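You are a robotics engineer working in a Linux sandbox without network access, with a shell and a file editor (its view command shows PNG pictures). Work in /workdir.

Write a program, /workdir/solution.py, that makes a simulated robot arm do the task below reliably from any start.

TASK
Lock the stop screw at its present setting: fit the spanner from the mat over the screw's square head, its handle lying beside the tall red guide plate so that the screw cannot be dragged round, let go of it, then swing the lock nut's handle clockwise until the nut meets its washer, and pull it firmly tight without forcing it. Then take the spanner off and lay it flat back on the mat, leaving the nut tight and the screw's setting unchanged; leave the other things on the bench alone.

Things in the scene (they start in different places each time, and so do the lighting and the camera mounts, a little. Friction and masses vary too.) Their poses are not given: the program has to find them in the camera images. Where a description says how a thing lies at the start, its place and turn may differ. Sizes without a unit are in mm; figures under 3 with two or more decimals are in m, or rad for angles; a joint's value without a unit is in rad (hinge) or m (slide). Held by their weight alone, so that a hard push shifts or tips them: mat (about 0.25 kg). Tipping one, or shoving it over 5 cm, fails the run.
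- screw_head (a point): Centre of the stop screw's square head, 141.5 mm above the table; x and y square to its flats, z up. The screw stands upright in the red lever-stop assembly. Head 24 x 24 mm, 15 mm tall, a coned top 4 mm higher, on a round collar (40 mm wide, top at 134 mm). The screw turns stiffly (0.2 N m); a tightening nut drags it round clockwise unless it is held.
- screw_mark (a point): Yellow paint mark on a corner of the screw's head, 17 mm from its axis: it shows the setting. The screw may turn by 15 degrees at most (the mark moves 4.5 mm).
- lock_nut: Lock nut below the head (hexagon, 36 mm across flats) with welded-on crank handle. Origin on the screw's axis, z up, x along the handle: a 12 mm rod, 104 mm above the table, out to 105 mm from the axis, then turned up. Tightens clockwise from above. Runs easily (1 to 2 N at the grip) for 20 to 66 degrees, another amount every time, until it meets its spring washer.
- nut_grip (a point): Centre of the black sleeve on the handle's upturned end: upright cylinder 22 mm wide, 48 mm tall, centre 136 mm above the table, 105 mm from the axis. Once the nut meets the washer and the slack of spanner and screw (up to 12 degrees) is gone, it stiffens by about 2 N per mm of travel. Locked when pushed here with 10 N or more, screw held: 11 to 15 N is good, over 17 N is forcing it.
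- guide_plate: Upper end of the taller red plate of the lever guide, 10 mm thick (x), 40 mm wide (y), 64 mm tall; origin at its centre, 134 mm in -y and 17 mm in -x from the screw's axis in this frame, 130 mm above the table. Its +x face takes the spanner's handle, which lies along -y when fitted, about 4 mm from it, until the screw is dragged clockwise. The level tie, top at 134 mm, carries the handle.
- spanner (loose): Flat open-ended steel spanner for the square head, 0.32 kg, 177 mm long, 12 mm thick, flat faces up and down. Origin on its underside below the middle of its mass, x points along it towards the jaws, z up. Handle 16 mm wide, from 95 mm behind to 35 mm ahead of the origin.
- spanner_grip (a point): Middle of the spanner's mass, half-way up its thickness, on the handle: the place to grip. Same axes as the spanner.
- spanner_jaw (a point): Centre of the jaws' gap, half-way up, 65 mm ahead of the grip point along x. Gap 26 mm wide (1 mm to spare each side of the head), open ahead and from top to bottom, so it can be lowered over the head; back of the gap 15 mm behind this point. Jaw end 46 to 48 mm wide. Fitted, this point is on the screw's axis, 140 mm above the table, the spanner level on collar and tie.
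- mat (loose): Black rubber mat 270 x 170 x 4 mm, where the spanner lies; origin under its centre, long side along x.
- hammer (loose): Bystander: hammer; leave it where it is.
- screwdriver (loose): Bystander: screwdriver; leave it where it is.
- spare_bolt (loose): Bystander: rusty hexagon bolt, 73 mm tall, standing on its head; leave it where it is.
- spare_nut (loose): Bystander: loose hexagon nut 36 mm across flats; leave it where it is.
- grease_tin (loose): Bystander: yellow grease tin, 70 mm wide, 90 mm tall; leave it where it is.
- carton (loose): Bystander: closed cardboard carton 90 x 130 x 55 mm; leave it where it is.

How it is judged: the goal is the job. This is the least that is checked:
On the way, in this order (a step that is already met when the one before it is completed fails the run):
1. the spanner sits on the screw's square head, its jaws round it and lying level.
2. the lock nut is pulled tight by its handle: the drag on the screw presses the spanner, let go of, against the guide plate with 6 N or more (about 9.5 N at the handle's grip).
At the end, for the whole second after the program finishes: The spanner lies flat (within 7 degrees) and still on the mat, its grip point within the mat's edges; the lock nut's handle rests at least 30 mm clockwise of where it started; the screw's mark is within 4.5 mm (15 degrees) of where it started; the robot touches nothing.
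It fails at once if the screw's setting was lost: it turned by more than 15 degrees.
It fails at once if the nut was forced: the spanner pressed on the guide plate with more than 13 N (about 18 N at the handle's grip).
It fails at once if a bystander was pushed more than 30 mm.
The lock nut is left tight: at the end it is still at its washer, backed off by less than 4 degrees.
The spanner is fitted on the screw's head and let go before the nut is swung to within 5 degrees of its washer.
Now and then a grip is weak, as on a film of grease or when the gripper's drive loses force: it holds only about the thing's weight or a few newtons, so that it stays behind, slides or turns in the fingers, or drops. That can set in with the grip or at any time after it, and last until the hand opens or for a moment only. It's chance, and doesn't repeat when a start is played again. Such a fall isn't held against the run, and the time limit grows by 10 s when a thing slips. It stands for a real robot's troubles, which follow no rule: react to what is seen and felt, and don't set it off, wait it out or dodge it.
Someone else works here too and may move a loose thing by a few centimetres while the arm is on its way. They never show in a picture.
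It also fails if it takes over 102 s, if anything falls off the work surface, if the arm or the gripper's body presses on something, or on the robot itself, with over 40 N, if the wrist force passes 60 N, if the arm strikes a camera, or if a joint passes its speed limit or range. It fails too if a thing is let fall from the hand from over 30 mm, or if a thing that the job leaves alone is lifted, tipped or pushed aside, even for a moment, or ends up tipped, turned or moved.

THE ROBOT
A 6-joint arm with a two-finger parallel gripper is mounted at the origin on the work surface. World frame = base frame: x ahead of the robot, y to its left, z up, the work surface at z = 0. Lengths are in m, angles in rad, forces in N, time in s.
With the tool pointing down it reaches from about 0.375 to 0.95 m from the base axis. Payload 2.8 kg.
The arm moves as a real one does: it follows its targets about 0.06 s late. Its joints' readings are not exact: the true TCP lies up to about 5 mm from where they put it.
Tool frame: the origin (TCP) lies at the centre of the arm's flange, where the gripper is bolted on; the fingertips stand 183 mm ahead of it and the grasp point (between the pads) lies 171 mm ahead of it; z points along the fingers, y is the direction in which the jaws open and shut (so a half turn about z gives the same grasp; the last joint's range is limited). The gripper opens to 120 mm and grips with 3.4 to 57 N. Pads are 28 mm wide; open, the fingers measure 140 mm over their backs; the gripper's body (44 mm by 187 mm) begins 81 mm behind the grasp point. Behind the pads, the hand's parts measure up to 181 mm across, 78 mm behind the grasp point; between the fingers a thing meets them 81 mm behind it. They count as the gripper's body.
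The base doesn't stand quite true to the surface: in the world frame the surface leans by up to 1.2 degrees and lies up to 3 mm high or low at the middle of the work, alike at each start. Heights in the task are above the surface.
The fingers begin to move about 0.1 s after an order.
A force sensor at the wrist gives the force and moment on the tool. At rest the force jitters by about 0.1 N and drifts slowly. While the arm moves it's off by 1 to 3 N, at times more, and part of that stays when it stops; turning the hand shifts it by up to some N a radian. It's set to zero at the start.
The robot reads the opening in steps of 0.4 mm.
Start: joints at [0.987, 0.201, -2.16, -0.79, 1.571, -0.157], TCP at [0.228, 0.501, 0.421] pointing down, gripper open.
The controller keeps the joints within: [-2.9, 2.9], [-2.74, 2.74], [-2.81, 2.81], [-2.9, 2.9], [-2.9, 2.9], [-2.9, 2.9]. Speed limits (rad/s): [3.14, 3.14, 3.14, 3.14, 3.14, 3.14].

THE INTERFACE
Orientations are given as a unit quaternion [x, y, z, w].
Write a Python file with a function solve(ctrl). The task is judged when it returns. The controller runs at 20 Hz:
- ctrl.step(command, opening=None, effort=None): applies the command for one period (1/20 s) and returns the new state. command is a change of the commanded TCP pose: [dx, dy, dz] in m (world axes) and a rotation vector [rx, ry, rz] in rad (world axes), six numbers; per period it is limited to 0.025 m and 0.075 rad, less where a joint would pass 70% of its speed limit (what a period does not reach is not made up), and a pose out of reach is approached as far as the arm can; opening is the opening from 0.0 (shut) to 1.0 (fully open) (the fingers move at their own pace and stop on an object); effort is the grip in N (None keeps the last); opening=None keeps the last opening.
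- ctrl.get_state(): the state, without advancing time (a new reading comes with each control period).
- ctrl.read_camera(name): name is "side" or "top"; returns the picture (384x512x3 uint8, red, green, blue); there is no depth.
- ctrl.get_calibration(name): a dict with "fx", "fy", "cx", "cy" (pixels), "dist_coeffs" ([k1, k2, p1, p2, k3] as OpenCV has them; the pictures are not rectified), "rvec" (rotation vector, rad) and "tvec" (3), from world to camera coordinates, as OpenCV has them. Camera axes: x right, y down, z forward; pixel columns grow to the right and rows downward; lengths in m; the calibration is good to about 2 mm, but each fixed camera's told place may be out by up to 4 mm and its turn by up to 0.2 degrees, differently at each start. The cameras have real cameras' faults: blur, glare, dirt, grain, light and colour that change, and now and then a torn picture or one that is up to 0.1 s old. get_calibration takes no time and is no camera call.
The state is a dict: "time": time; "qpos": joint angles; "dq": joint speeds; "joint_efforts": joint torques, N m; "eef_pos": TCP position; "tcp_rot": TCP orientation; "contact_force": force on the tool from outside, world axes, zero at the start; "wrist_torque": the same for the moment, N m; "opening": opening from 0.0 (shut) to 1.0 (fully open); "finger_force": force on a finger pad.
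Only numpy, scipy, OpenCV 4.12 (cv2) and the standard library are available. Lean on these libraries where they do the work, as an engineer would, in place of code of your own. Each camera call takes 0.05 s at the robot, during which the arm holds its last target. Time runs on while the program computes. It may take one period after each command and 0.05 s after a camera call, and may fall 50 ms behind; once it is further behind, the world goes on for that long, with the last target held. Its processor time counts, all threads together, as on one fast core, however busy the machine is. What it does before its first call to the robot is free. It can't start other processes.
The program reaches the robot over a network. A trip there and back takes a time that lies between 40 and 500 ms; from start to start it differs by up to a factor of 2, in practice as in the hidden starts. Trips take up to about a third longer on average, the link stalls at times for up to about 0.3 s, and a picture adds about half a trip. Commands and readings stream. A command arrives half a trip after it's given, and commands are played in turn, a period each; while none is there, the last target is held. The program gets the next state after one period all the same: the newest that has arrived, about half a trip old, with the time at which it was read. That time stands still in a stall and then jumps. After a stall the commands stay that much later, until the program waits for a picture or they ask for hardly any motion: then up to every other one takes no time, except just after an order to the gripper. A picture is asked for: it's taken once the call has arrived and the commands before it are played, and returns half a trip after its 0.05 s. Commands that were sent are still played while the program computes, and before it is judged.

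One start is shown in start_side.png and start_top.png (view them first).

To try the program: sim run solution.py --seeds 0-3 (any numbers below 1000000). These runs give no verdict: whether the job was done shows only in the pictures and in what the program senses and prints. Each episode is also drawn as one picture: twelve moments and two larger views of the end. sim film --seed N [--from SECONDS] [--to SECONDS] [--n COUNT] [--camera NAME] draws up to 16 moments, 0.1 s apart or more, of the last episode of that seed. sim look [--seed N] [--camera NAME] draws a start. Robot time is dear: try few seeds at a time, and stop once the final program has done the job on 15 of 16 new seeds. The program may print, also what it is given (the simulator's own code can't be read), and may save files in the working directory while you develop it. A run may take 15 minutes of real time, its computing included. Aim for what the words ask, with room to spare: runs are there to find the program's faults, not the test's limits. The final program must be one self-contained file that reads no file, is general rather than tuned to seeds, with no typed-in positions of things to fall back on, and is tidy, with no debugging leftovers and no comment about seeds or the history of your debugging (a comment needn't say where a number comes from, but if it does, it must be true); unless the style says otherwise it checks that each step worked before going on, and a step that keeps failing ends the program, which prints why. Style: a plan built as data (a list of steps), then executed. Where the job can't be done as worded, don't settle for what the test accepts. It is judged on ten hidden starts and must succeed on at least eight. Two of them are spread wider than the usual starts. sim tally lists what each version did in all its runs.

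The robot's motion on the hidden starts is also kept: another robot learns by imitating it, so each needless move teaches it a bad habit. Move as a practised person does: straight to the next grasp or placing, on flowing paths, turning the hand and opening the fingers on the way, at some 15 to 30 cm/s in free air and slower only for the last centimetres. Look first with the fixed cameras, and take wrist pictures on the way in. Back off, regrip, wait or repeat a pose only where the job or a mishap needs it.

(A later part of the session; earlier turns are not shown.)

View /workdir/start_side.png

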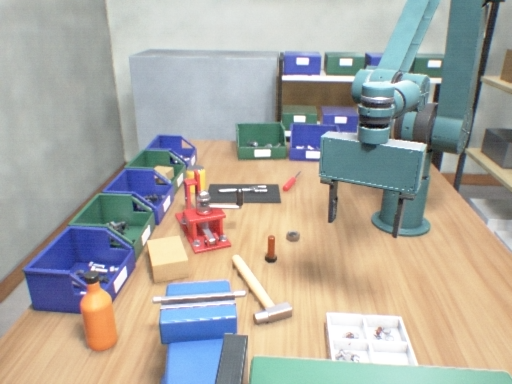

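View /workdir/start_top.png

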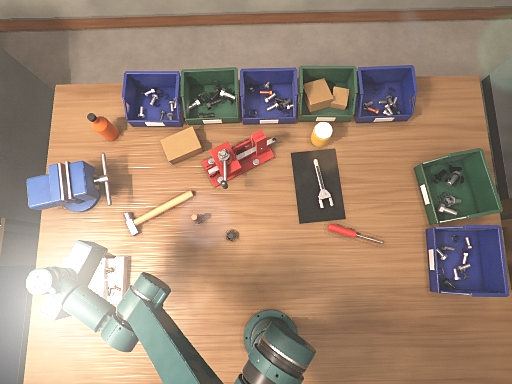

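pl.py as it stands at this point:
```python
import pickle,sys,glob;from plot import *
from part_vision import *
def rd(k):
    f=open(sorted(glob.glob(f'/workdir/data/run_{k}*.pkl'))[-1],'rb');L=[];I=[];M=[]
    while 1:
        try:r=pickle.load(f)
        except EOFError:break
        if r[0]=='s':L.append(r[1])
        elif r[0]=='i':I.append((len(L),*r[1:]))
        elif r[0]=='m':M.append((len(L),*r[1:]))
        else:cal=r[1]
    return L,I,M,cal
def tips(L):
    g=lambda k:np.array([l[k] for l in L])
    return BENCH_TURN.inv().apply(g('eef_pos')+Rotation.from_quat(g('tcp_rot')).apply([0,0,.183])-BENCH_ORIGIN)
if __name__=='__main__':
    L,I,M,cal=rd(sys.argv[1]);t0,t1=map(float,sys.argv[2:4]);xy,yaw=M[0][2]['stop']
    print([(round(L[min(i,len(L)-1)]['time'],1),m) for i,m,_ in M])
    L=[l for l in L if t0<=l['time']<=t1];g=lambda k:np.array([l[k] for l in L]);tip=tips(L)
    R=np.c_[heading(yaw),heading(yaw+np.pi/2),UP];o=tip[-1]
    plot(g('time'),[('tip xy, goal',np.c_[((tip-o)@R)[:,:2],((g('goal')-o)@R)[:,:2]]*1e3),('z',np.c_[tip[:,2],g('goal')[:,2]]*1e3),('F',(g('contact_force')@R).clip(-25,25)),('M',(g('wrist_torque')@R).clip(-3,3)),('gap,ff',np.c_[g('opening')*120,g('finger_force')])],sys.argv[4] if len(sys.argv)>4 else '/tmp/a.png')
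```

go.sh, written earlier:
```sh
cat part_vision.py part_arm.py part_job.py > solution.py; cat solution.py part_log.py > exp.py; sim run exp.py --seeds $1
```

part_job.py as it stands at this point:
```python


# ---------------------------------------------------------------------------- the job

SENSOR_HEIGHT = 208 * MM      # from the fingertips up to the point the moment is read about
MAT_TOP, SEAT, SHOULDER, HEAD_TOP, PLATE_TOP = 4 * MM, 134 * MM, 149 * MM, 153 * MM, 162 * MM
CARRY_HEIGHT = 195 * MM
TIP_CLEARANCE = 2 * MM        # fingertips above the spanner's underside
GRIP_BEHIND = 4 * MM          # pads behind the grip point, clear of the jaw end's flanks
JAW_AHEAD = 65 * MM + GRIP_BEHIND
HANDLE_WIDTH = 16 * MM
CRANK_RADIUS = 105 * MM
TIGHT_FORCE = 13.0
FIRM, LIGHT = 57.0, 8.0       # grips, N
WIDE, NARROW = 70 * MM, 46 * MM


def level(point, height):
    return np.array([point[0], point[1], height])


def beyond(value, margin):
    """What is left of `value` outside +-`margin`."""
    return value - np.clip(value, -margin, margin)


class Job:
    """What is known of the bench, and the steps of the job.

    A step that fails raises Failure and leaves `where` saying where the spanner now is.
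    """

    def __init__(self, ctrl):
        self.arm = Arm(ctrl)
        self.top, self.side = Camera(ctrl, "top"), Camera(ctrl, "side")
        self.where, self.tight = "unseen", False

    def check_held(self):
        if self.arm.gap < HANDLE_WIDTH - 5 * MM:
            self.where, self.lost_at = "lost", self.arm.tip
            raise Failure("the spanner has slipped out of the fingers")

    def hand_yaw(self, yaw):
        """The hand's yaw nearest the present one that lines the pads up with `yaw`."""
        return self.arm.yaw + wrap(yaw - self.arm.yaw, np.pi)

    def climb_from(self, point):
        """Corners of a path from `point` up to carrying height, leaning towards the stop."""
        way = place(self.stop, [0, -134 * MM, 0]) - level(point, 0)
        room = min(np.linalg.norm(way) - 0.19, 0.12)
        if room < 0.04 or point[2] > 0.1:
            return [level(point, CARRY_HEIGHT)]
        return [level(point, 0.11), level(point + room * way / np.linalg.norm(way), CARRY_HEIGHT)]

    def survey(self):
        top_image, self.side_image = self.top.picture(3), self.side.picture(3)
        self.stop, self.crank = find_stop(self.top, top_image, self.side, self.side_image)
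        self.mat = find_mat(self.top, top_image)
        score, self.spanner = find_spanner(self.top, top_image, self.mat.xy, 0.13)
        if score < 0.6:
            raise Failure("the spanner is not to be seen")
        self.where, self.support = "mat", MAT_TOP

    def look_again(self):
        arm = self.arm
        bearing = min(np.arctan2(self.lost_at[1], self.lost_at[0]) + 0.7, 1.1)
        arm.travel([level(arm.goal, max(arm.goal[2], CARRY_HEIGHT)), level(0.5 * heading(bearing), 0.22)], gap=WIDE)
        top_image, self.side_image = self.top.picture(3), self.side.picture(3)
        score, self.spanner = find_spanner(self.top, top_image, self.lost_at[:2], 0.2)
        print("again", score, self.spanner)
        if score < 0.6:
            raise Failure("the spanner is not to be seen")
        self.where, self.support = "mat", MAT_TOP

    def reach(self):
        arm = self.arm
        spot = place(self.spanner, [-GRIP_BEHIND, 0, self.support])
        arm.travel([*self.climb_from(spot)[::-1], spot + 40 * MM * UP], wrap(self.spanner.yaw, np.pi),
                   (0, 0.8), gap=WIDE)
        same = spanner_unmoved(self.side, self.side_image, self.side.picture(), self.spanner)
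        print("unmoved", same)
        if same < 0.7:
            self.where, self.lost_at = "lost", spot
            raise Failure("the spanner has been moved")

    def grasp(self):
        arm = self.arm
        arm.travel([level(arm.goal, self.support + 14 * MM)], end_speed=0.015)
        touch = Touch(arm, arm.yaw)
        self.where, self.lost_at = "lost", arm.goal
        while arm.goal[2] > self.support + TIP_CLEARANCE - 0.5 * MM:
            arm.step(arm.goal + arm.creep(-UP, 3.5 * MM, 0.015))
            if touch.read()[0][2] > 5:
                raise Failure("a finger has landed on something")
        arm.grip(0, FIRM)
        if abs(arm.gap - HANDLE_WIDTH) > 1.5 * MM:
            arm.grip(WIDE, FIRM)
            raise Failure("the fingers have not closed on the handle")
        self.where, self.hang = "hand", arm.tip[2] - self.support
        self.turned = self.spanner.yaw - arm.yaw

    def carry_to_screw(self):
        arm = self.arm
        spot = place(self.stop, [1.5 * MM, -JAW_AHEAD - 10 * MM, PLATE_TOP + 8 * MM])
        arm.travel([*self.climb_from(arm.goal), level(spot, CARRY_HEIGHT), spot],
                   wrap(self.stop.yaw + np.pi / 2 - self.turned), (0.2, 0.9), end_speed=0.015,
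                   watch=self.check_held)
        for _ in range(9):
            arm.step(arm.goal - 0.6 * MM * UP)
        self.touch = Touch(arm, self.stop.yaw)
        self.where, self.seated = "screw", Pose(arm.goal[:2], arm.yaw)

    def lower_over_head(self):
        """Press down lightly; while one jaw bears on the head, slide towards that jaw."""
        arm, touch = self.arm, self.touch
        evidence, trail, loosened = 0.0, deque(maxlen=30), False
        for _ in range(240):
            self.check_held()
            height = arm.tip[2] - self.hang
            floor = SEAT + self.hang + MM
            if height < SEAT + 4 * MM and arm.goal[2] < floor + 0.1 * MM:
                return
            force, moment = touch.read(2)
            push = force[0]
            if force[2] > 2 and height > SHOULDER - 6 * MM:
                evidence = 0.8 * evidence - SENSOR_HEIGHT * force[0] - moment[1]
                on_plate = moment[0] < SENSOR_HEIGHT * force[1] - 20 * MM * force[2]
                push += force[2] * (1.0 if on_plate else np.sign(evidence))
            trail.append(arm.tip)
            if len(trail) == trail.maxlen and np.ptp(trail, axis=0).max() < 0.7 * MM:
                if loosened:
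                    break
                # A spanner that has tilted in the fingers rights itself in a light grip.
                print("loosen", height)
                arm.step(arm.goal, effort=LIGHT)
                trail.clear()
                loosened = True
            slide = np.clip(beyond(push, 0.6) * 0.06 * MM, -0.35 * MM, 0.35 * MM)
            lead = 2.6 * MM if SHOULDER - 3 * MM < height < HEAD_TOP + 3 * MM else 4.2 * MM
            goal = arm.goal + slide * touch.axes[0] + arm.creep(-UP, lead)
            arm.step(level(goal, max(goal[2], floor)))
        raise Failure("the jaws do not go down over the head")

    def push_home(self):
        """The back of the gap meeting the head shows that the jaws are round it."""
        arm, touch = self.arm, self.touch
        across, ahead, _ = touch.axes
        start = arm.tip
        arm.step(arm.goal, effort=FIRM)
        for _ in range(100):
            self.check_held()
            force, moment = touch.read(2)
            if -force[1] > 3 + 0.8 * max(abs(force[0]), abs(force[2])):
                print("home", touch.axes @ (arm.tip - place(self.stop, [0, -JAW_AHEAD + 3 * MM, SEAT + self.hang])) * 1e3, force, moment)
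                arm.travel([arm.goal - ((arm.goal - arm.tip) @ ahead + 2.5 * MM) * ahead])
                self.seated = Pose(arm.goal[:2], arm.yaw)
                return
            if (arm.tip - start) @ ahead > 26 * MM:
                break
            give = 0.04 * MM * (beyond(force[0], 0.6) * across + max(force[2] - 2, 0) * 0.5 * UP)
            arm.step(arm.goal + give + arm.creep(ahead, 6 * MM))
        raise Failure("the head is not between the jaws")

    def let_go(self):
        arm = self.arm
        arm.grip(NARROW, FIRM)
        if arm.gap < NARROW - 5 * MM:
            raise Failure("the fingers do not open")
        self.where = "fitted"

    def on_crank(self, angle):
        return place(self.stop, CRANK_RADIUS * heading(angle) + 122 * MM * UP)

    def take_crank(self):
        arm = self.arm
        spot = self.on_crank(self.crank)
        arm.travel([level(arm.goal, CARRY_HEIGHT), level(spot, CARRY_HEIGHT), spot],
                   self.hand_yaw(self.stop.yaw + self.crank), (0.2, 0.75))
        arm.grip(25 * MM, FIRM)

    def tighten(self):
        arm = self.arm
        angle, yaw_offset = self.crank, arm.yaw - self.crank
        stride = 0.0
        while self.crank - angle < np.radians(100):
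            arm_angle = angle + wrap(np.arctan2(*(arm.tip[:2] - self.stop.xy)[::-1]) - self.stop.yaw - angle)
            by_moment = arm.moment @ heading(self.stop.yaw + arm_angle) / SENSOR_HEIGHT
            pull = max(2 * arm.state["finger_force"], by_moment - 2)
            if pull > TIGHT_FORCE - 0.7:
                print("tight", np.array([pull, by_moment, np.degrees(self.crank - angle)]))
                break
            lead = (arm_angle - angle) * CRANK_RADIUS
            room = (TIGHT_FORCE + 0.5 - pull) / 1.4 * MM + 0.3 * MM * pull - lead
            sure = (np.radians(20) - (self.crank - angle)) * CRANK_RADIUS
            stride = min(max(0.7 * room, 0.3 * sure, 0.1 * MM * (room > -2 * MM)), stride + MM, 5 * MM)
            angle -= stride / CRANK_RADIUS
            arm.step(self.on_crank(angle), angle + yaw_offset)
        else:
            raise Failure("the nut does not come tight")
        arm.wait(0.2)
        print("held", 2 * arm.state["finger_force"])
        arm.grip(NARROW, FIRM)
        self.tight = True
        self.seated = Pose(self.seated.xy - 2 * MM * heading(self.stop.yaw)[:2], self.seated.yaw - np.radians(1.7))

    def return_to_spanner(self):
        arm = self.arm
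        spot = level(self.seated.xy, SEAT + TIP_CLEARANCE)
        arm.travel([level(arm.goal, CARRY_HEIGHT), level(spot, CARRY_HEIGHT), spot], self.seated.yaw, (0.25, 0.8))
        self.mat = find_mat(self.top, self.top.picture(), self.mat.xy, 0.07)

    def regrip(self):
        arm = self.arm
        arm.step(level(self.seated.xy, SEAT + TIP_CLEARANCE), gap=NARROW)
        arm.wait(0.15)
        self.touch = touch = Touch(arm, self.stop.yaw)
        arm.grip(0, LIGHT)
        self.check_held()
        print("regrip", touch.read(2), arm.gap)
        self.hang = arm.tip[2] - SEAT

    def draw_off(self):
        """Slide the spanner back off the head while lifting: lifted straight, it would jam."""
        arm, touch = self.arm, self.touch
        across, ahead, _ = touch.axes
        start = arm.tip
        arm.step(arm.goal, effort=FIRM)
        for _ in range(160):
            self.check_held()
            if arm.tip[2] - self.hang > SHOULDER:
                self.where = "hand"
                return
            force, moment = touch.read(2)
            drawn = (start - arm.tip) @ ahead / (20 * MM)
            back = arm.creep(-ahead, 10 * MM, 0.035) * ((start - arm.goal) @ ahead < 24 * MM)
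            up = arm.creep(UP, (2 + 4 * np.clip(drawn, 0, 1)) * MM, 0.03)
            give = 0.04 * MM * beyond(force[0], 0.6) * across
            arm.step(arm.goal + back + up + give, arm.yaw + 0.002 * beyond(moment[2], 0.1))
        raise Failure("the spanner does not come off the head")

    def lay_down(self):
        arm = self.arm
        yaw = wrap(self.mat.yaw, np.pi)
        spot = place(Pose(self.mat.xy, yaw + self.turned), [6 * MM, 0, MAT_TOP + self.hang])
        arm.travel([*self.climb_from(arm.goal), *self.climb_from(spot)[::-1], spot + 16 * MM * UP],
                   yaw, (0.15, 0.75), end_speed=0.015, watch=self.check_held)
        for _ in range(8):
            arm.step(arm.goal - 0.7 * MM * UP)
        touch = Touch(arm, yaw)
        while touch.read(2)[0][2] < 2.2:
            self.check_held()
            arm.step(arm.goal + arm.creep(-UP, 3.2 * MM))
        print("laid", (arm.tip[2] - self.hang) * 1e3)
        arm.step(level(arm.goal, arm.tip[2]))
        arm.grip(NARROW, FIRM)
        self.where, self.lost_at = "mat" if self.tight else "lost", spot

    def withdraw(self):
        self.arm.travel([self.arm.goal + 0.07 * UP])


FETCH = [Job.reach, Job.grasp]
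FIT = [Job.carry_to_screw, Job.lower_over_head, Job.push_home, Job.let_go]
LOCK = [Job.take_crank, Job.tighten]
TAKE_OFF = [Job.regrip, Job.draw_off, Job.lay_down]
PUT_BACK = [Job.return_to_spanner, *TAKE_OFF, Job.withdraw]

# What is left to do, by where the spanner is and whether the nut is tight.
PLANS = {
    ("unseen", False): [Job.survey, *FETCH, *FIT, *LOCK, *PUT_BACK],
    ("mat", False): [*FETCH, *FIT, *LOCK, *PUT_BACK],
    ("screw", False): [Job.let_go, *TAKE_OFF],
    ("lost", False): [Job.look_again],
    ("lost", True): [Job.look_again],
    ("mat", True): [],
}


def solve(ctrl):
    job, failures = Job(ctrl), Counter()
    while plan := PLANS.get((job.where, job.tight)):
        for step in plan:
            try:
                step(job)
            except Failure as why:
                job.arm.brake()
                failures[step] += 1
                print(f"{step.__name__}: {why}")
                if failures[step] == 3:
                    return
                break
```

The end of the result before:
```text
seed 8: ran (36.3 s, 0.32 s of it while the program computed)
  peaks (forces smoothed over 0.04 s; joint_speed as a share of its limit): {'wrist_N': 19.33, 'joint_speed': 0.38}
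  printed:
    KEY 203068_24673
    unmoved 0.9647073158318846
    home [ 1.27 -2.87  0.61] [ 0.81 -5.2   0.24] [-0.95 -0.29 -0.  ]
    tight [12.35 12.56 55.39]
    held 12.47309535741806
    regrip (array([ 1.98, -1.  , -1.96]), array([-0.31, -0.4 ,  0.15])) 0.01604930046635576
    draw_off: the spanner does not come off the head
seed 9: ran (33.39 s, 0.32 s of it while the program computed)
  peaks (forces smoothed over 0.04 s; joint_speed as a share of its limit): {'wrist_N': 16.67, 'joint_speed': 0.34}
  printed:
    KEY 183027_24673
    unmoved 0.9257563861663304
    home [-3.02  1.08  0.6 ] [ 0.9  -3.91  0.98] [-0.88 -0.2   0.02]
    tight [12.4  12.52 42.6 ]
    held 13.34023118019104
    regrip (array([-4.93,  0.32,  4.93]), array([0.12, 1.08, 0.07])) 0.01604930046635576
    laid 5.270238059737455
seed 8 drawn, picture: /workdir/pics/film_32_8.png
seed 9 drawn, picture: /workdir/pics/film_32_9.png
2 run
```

```bash
cd /workdir; python3 pl.py 203068_ 26 31 /tmp/a.png; python3 pl.py 183027_ 23.5 27.5 /tmp/b.png
```

View /tmp/a.png

View /tmp/b.png

```text
[(1.7, 'reach'), (6.3, 'grasp'), (8.8, 'carry_to_screw'), (12.1, 'lower_over_head'), (15.4, 'push_home'), (16.5, 'let_go'), (17.0, 'take_crank'), (19.0, 'tighten'), (24.3, 'return_to_spanner'), (26.1, 'regrip'), (26.9, 'draw_off')]
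[(1.6, 'reach'), (5.8, 'grasp'), (8.2, 'carry_to_screw'), (11.4, 'lower_over_head'), (14.5, 'push_home'), (15.7, 'let_go'), (16.2, 'take_crank'), (18.2, 'tighten'), (21.4, 'return_to_spanner'), (23.2, 'regrip'), (23.9, 'draw_off'), (26.0, 'lay_down'), (31.4, 'withdraw')]
```

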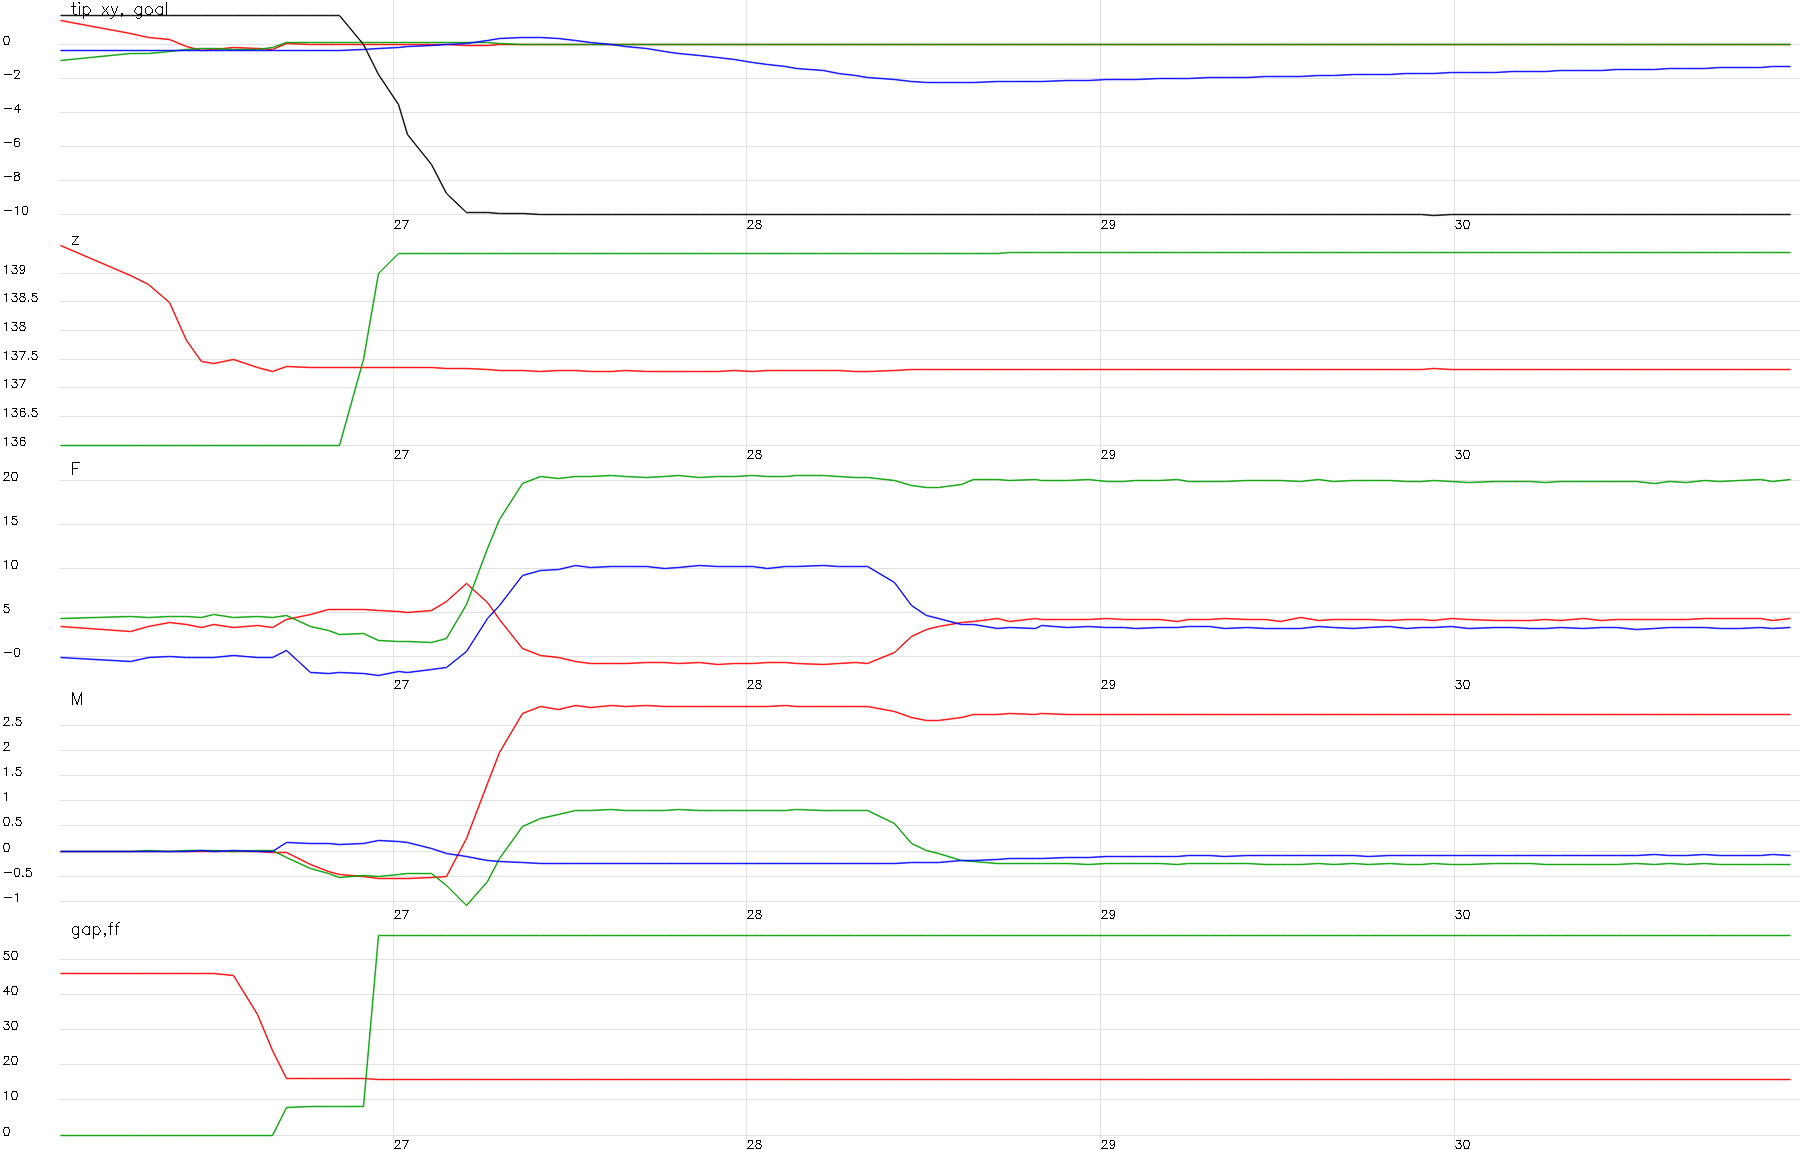

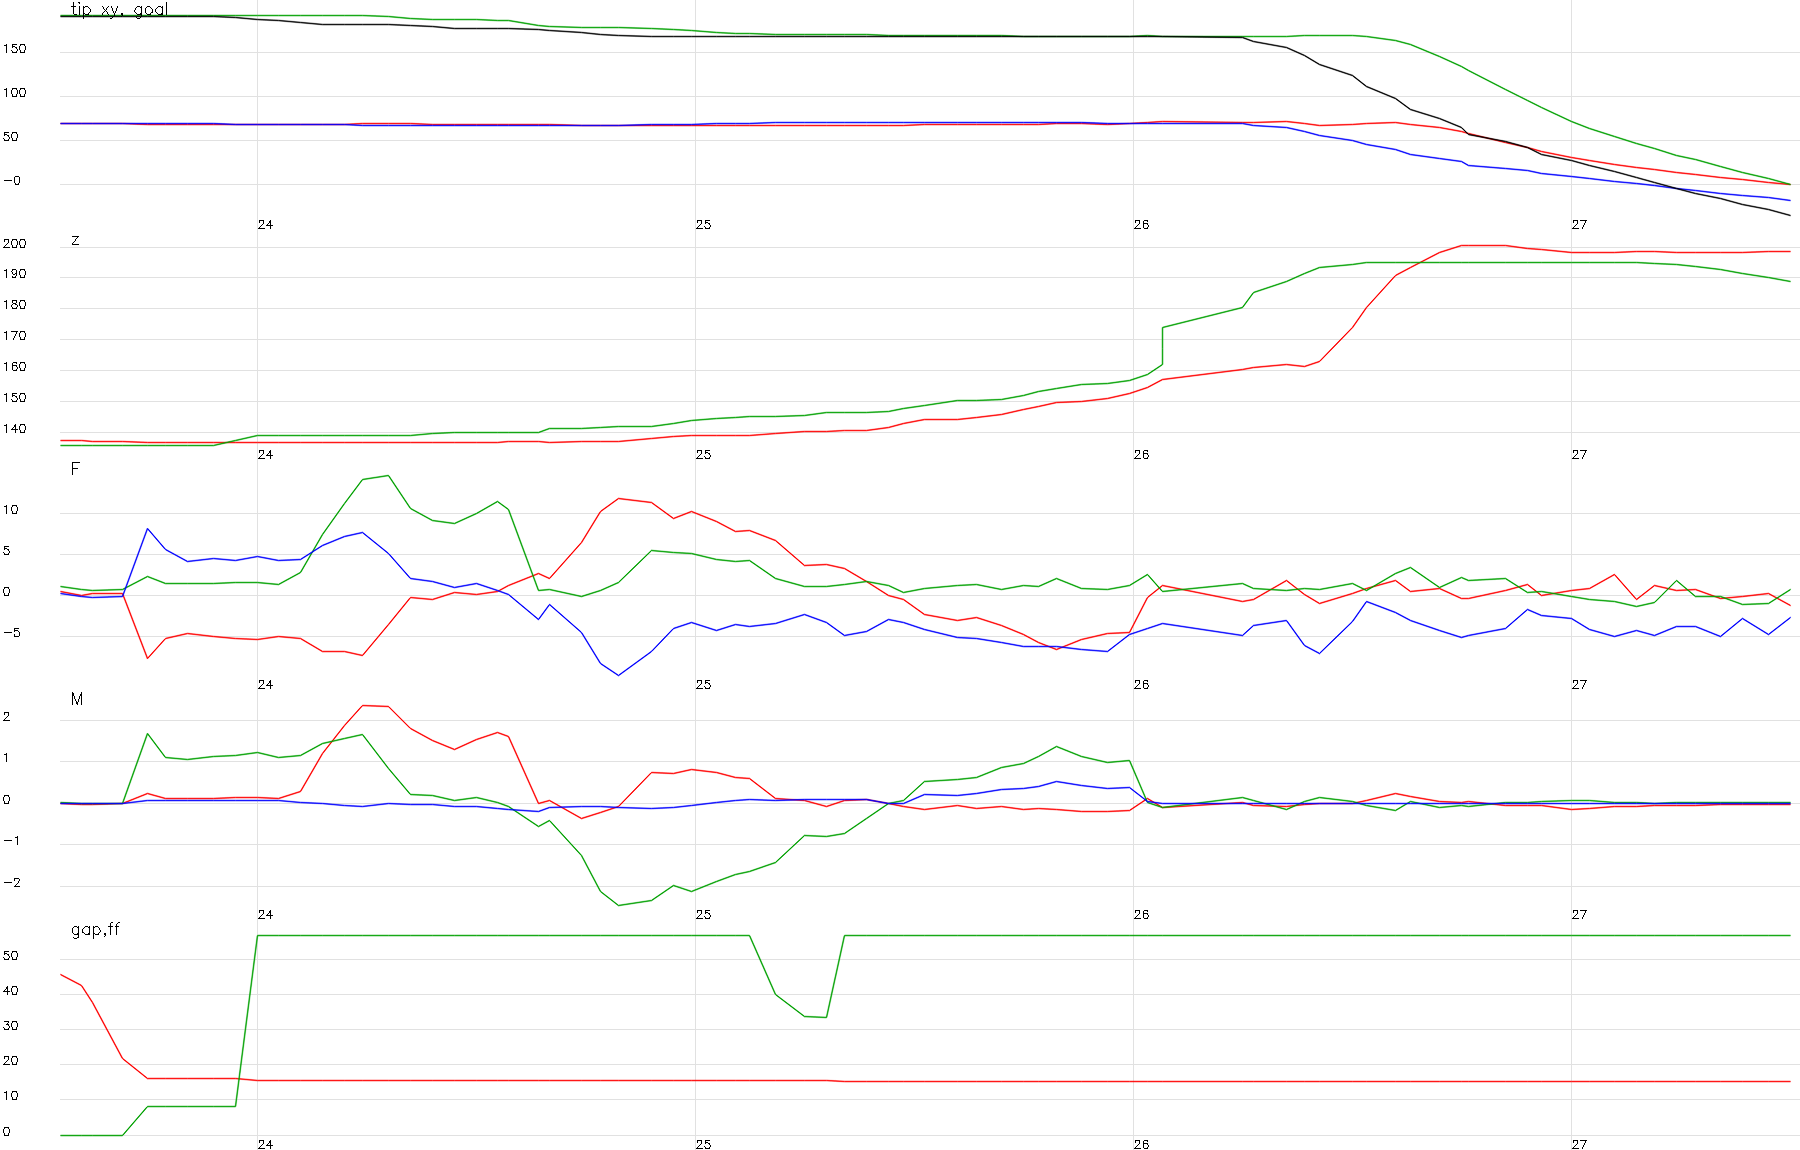

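```bash
cd /workdir; python3 - <<'E'
s=open('part_job.py').read()
a=s.index("            drawn = (start");b=s.index('        raise Failure("the spanner does not come off')
s=s[:a]+'''            drawn = np.clip((start - arm.tip) @ ahead / ((start - end) @ ahead), 0, 1)
            back = np.clip((arm.goal - end) @ ahead, 0, 1.6 * MM) * ahead
            up = arm.creep(UP, (1.5 + 4.5 * drawn) * MM, 0.03)
            give = 0.05 * MM * beyond(force[0], 0.6) * across
            arm.step(arm.goal - back + up + give, arm.yaw + 0.002 * beyond(moment[2], 0.1))
'''+s[b:]
s=s.replace('''        start = arm.tip
        arm.step(arm.goal, effort=FIRM)
        for _ in range(160):''','''        start, end = arm.tip, place(self.stop, [0, -94 * MM, 0])   # pads 6 mm from the plate
        arm.step(arm.goal, effort=FIRM)
        for _ in range(120):''')
s=s.replace('''        spot = level(self.seated.xy, SEAT + TIP_CLEARANCE)
''','''        spot = level(self.seated.xy, SEAT - MM)
''').replace('''        arm.step(level(self.seated.xy, SEAT + TIP_CLEARANCE), gap=NARROW)
        arm.wait(0.15)
''','''        arm.wait(0.1)
        arm.step(level(self.seated.xy, SEAT + MM), gap=NARROW)
''')
open('part_job.py','w').write(s)
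E
bash go.sh 8,10,11,12
```

```text
seed 8: ran (36.28 s, 0.33 s of it while the program computed)
  peaks (forces smoothed over 0.04 s; joint_speed as a share of its limit): {'wrist_N': 20.66, 'joint_speed': 0.53}
  printed:
    KEY 203068_24736
    unmoved 0.9642235972242698
    home [ 1.25 -2.87  0.67] [ 1.04 -5.71 -0.05] [-1.06 -0.34 -0.01]
    tight [12.35 12.56 55.44]
    held 12.706069350242615
    regrip (array([ 1.22, -0.43, -1.04]), array([-0.18, -0.27,  0.11])) 0.01604930046635576
    laid 3.8321935196418324
seed 10: ran (34.88 s, 0.32 s of it while the program computed)
  peaks (forces smoothed over 0.04 s; joint_speed as a share of its limit): {'wrist_N': 14.9, 'joint_speed': 0.55}
  printed:
    KEY 169805_24736
    unmoved 0.9460054229247941
    home [ 2.7  -1.76  1.6 ] [-0.62 -6.04  2.03] [-1.07  0.21  0.02]
    tight [12.38 12.61 46.71]
    held 12.80712515115738
    regrip (array([-1.75, -0.6 , -0.73]), array([-0.09,  0.34,  0.08])) 0.01604930046635576
    laid 3.79664407724305
seed 11: ran (33.57 s, 0.32 s of it while the program computed)
  peaks (forces smoothed over 0.04 s; joint_speed as a share of its limit): {'wrist_N': 14.6, 'joint_speed': 0.36}
  printed:
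    KEY 254670_24736
    unmoved 0.9885894584421909
    home [ 1.63 -8.24  1.82] [-1.07 -6.01  1.71] [-1.22  0.27  0.02]
    tight [12.73 12.87 45.25]
    held 13.774455785751343
    regrip (array([-4.34,  0.6 ,  3.29]), array([0.17, 0.96, 0.07])) 0.01604930046635576
    laid 3.6538794634122724
seed 12: ran (57.33 s, 0.53 s of it while the program computed)
  peaks (forces smoothed over 0.04 s; joint_speed as a share of its limit): {'wrist_N': 41.68, 'joint_speed': 0.57}
  printed:
    KEY 23355_24736
    unmoved 0.9727325427316493
    loosen 0.13825273610052755
    lower_over_head: the jaws do not go down over the head
    regrip (array([-5.94,  0.54,  2.85]), array([0.06, 1.29, 0.19])) 0.016778814123917386
    laid 3.8146351060520067
    again 0.9615139961242676 Pose(xy=array([ 0.45, -0.27]), yaw=np.float64(3.141592653589793))
    unmoved 0.9870701798935514
    home [-5.42 -5.89  1.04] [ 3.12 -7.58 -3.85] [-1.77 -0.65 -0.1 ]
    tight [12.46 12.68 37.28]
    held 13.160428404808044
    regrip (array([-2.66,  0.  ,  1.41]), array([-0.02,  0.66,  0.08])) 0.01604930046635576
    laid 3.6622842691493003
seed 8 drawn, picture: /workdir/pics/film_36_8.png
seed 10 drawn, picture: /workdir/pics/film_36_10.png
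seed 11 drawn, picture: /workdir/pics/film_36_11.png
seed 12 drawn, picture: /workdir/pics/film_36_12.png
4 run
```

```bash
cd /workdir; python3 pl.py 23355_ 9.5 22 /tmp/a.png; python3 pl.py 203068_ 26 30 /tmp/b.png
```

View /tmp/a.png

View /tmp/b.png

```text
[(1.7, 'reach'), (5.9, 'grasp'), (8.2, 'carry_to_screw'), (10.8, 'lower_over_head'), (17.5, 'let_go'), (17.9, 'regrip'), (18.6, 'draw_off'), (20.1, 'lay_down'), (24.7, 'look_again'), (28.4, 'reach'), (30.9, 'grasp'), (33.4, 'carry_to_screw'), (36.0, 'lower_over_head'), (39.8, 'push_home'), (41.1, 'let_go'), (41.6, 'take_crank'), (43.5, 'tighten'), (46.2, 'return_to_spanner'), (48.1, 'regrip'), (48.8, 'draw_off'), (50.7, 'lay_down'), (55.3, 'withdraw')]
[(1.7, 'reach'), (6.3, 'grasp'), (8.8, 'carry_to_screw'), (12.1, 'lower_over_head'), (15.4, 'push_home'), (16.5, 'let_go'), (17.0, 'take_crank'), (19.0, 'tighten'), (24.4, 'return_to_spanner'), (26.3, 'regrip'), (27.0, 'draw_off'), (28.9, 'lay_down'), (34.2, 'withdraw')]
```

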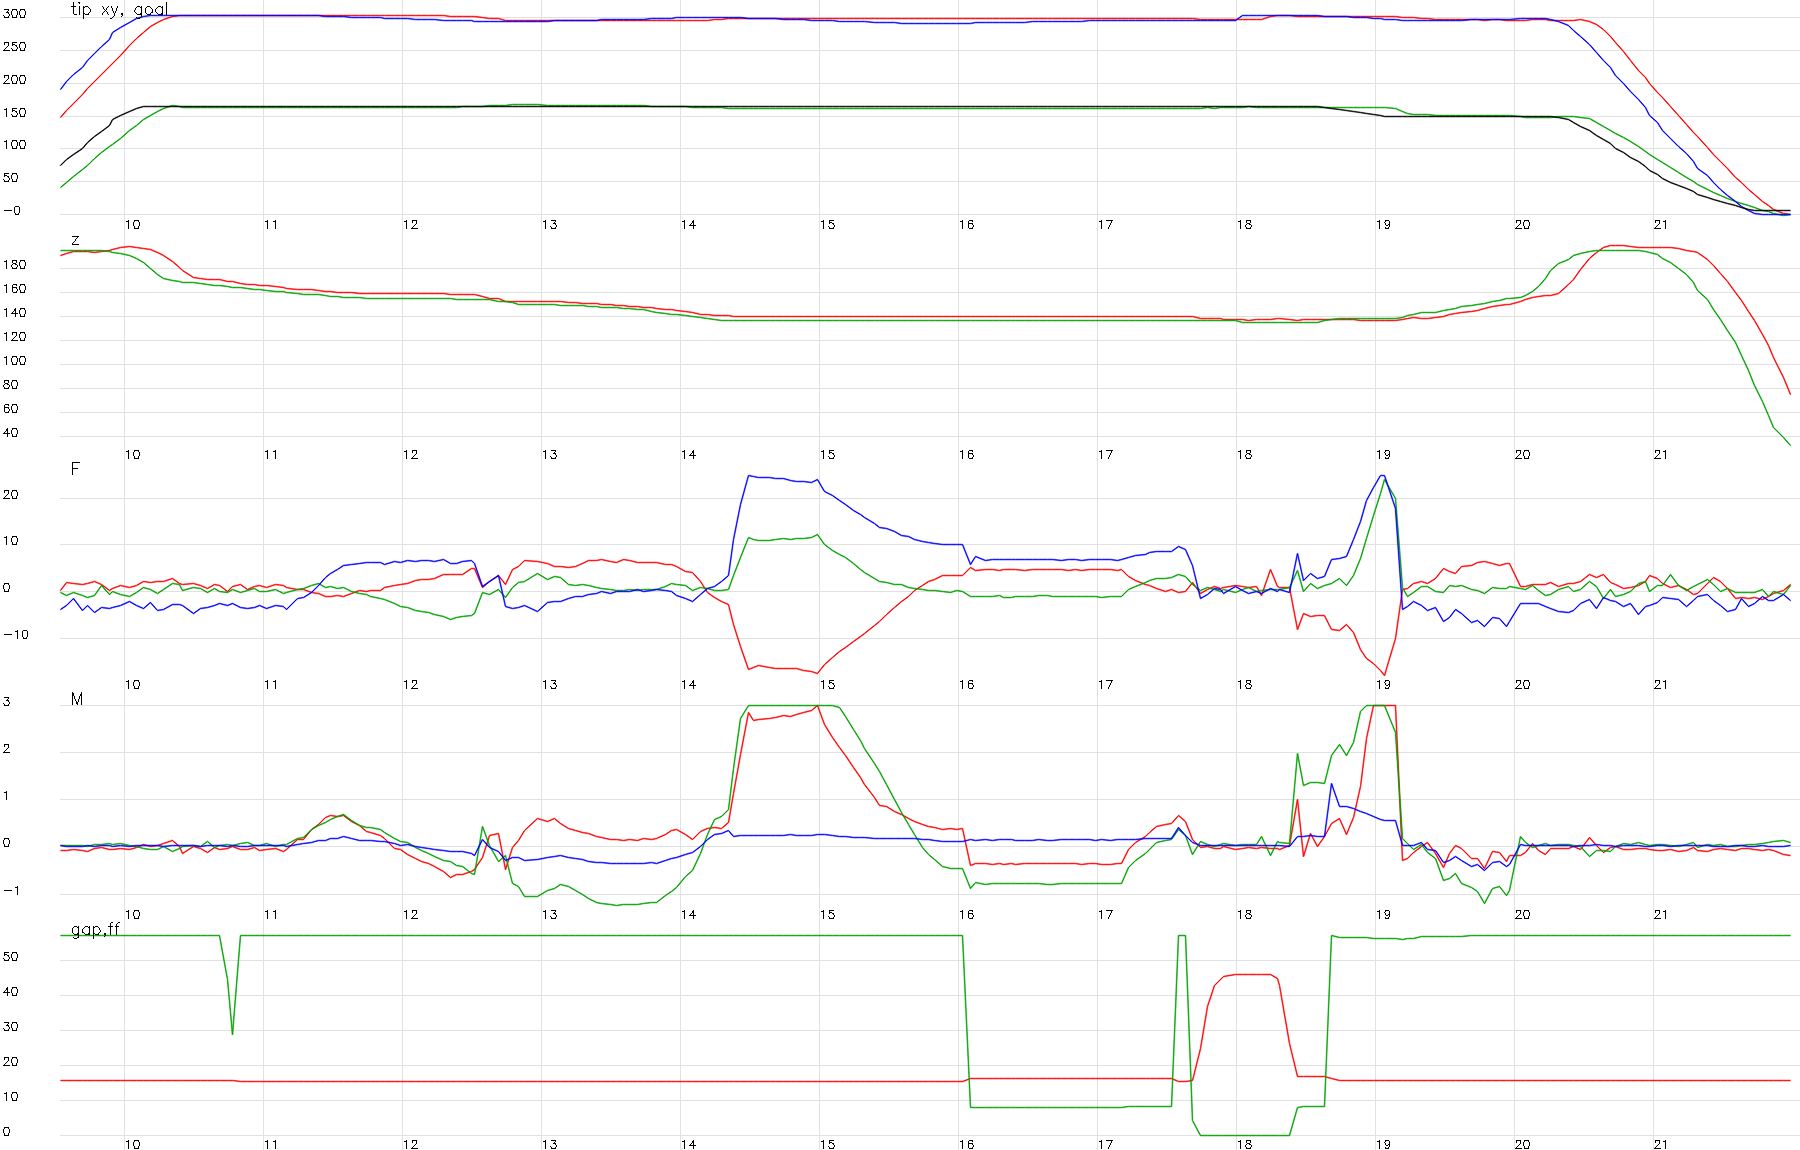

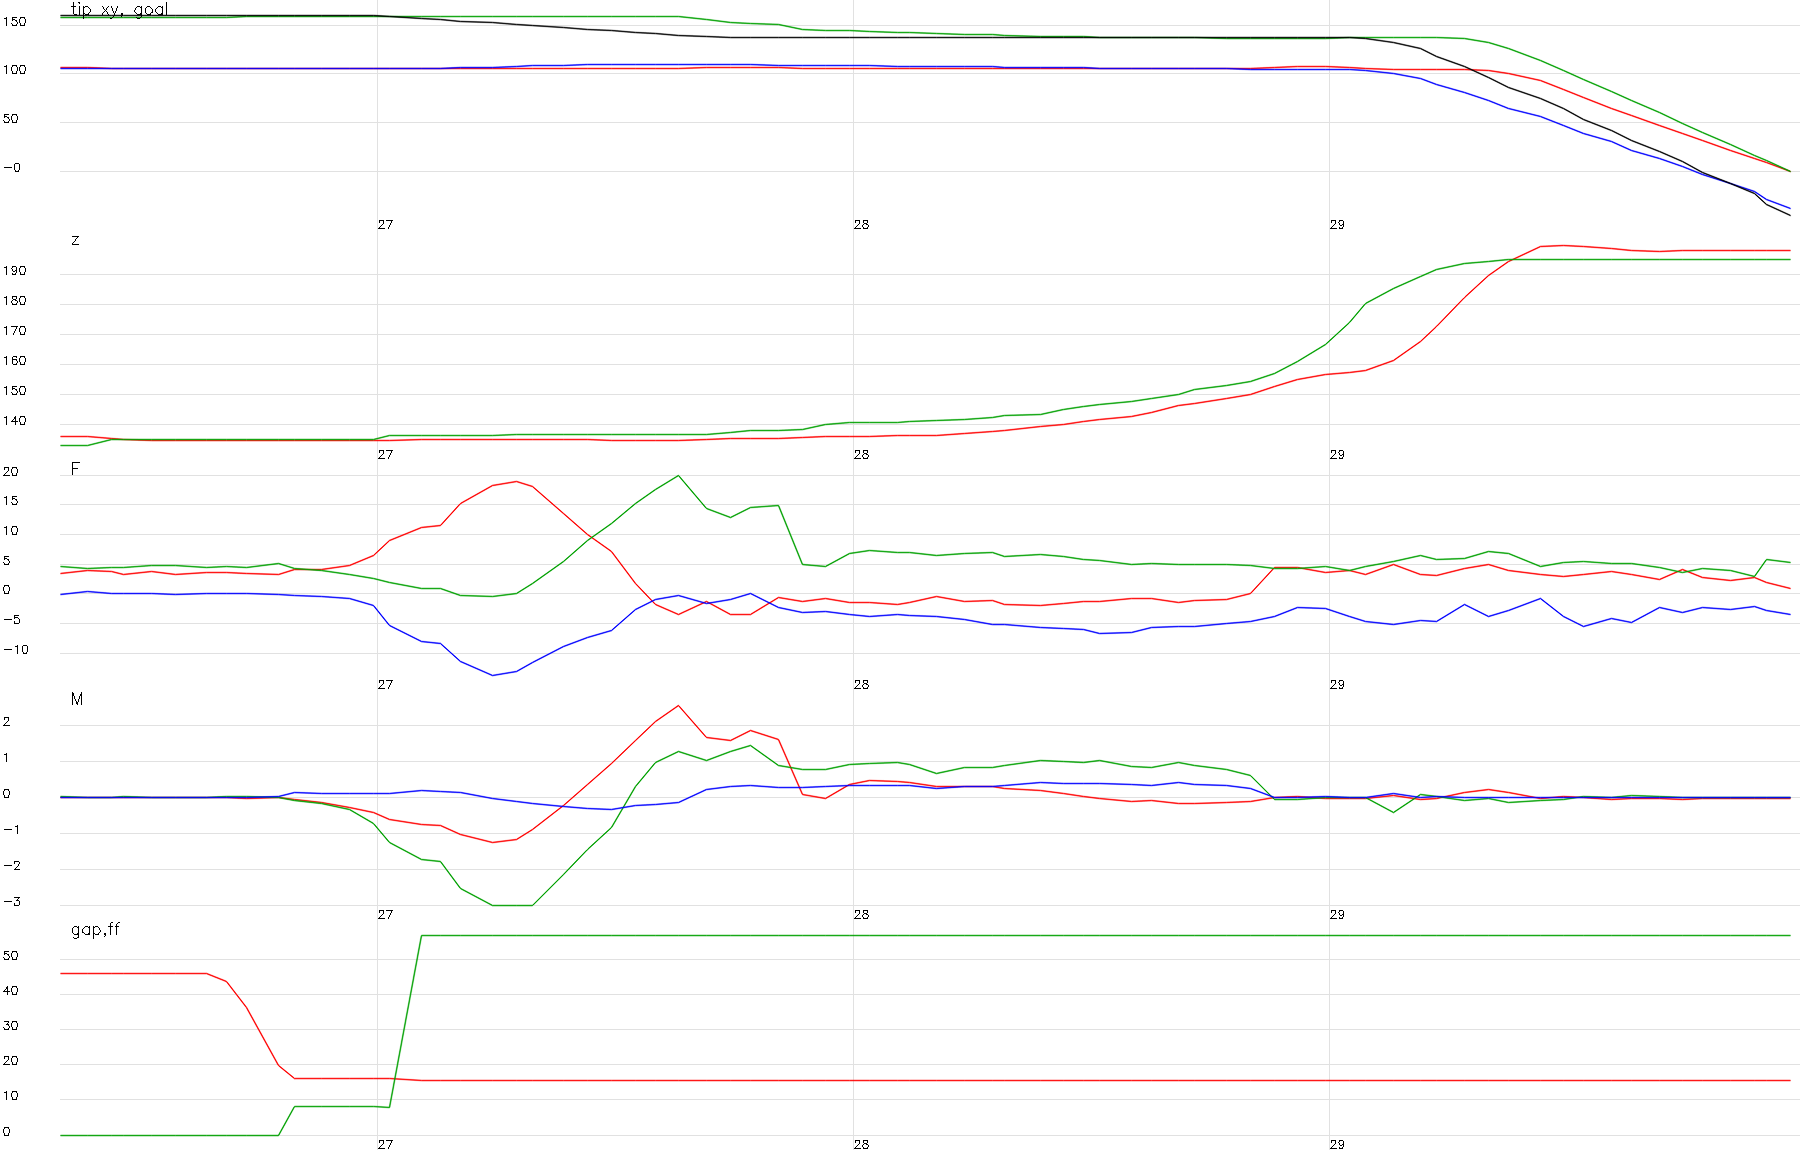

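```bash
cd /workdir; cat > stiff.py <<'E'
from pl import *
np.set_printoptions(precision=2,suppress=True,linewidth=160)
D=[]
for f in sorted(glob.glob('data/run_*')):
    L,I,M,cal=rd(f[9:-4]);T=tips(L);G=np.array([l['goal'] for l in L]);F=np.array([l['contact_force'] for l in L])
    for (a,n,_),(b,_,_) in zip(M,M[1:]+[(len(L),0,0)]):
        if n not in('draw_off','push_home','lower_over_head'):continue
        f0=F[a-14:a-9].mean(0) if n=='draw_off' else F[a-5:a].mean(0) if n=='lower_over_head' else f0
        for i in range(a+2,b-2):
            if np.ptp(T[i-2:i+2],axis=0).max()<.00025 and np.linalg.norm(F[i]-f0)>5:
                az=np.arctan2(T[i,1],T[i,0]);R=np.c_[heading(az),heading(az+np.pi/2),UP]
                D.append([np.hypot(*T[i,:2]),*(np.array([G[i-k]-T[i] for k in (3,4,5,6)])@R*1e3).ravel(),*((F[i]-f0)@R),np.ptp(G[i-8:i],axis=0).max()])
D=np.array(D);D=D[(D[:,-1]>.0003)|(np.arange(len(D))%10==0)]
for lo,hi in((.4,.55),(.55,.7)):
  d=D[(D[:,0]>lo)&(D[:,0]<hi)]
  for k in range(4):
    E=np.c_[d[:,1+3*k:4+3*k],np.ones(len(d))];K=np.linalg.lstsq(E,-d[:,13:16],rcond=None)[0].T;print(lo,len(d),k+3,K.ravel(),(E@K.T+d[:,13:16]).std(0));w,v=np.linalg.eigh((K[:,:3]+K[:,:3].T)/2);print('    ',w,v[:,2])
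E
python3 stiff.py
```

```text
0.4 151 3 [ 0.86  0.33 -1.28 -0.57  0.05  1.39 -0.8   2.2  -0.27  0.17  2.66 -0.49] [3.02 1.95 2.52]
     [0.57 1.32 3.03] [ 0.35  0.22 -0.91]
0.4 151 4 [ 1.06  0.31 -1.56 -0.64  0.12  1.49 -0.79  2.78 -0.38  0.27  3.38  0.22] [2.96 1.91 2.45]
     [0.69 1.46 3.77] [-0.34 -0.14  0.93]
0.4 151 5 [ 1.23  0.29 -1.74 -0.71  0.21  1.58 -0.7   3.38 -0.44  0.33  3.72  0.6 ] [2.92 1.93 2.41]
     [0.78 1.59 4.16] [-0.35 -0.1   0.93]
0.4 151 6 [ 1.32  0.24 -1.81 -0.95  0.24  1.59 -0.65  3.39 -0.48  0.34  3.57  0.54] [2.92 2.07 2.41]
     [0.81 1.6  4.07] [-0.39 -0.1   0.92]
0.55 333 3 [ 0.3   0.62  0.44  3.5   0.56  1.06 -1.43 -1.15  0.47 -0.01  1.34 -4.76] [6.69 2.35 6.14]
     [-0.36  1.13  1.93] [-0.02 -0.64  0.76]
0.55 333 4 [ 0.63  0.59 -0.06  3.37  0.52  1.05 -1.47 -1.4   0.24  0.02  1.72 -4.62] [6.63 2.27 6.16]
     [0.08 1.1  2.22] [-0.15 -0.57  0.81]
0.55 333 5 [ 0.95  0.54 -0.57  3.14  0.5   1.01 -1.55 -1.77  0.    0.07  2.15 -4.38] [6.54 2.36 6.15]
     [0.39 1.06 2.66] [-0.28 -0.47  0.84]
0.55 333 6 [ 1.16  0.51 -0.9   2.95  0.51  0.94 -1.73 -2.29 -0.18  0.12  2.49 -4.13] [6.46 2.54 6.13]
     [0.46 1.04 3.09] [-0.34 -0.4   0.85]
```

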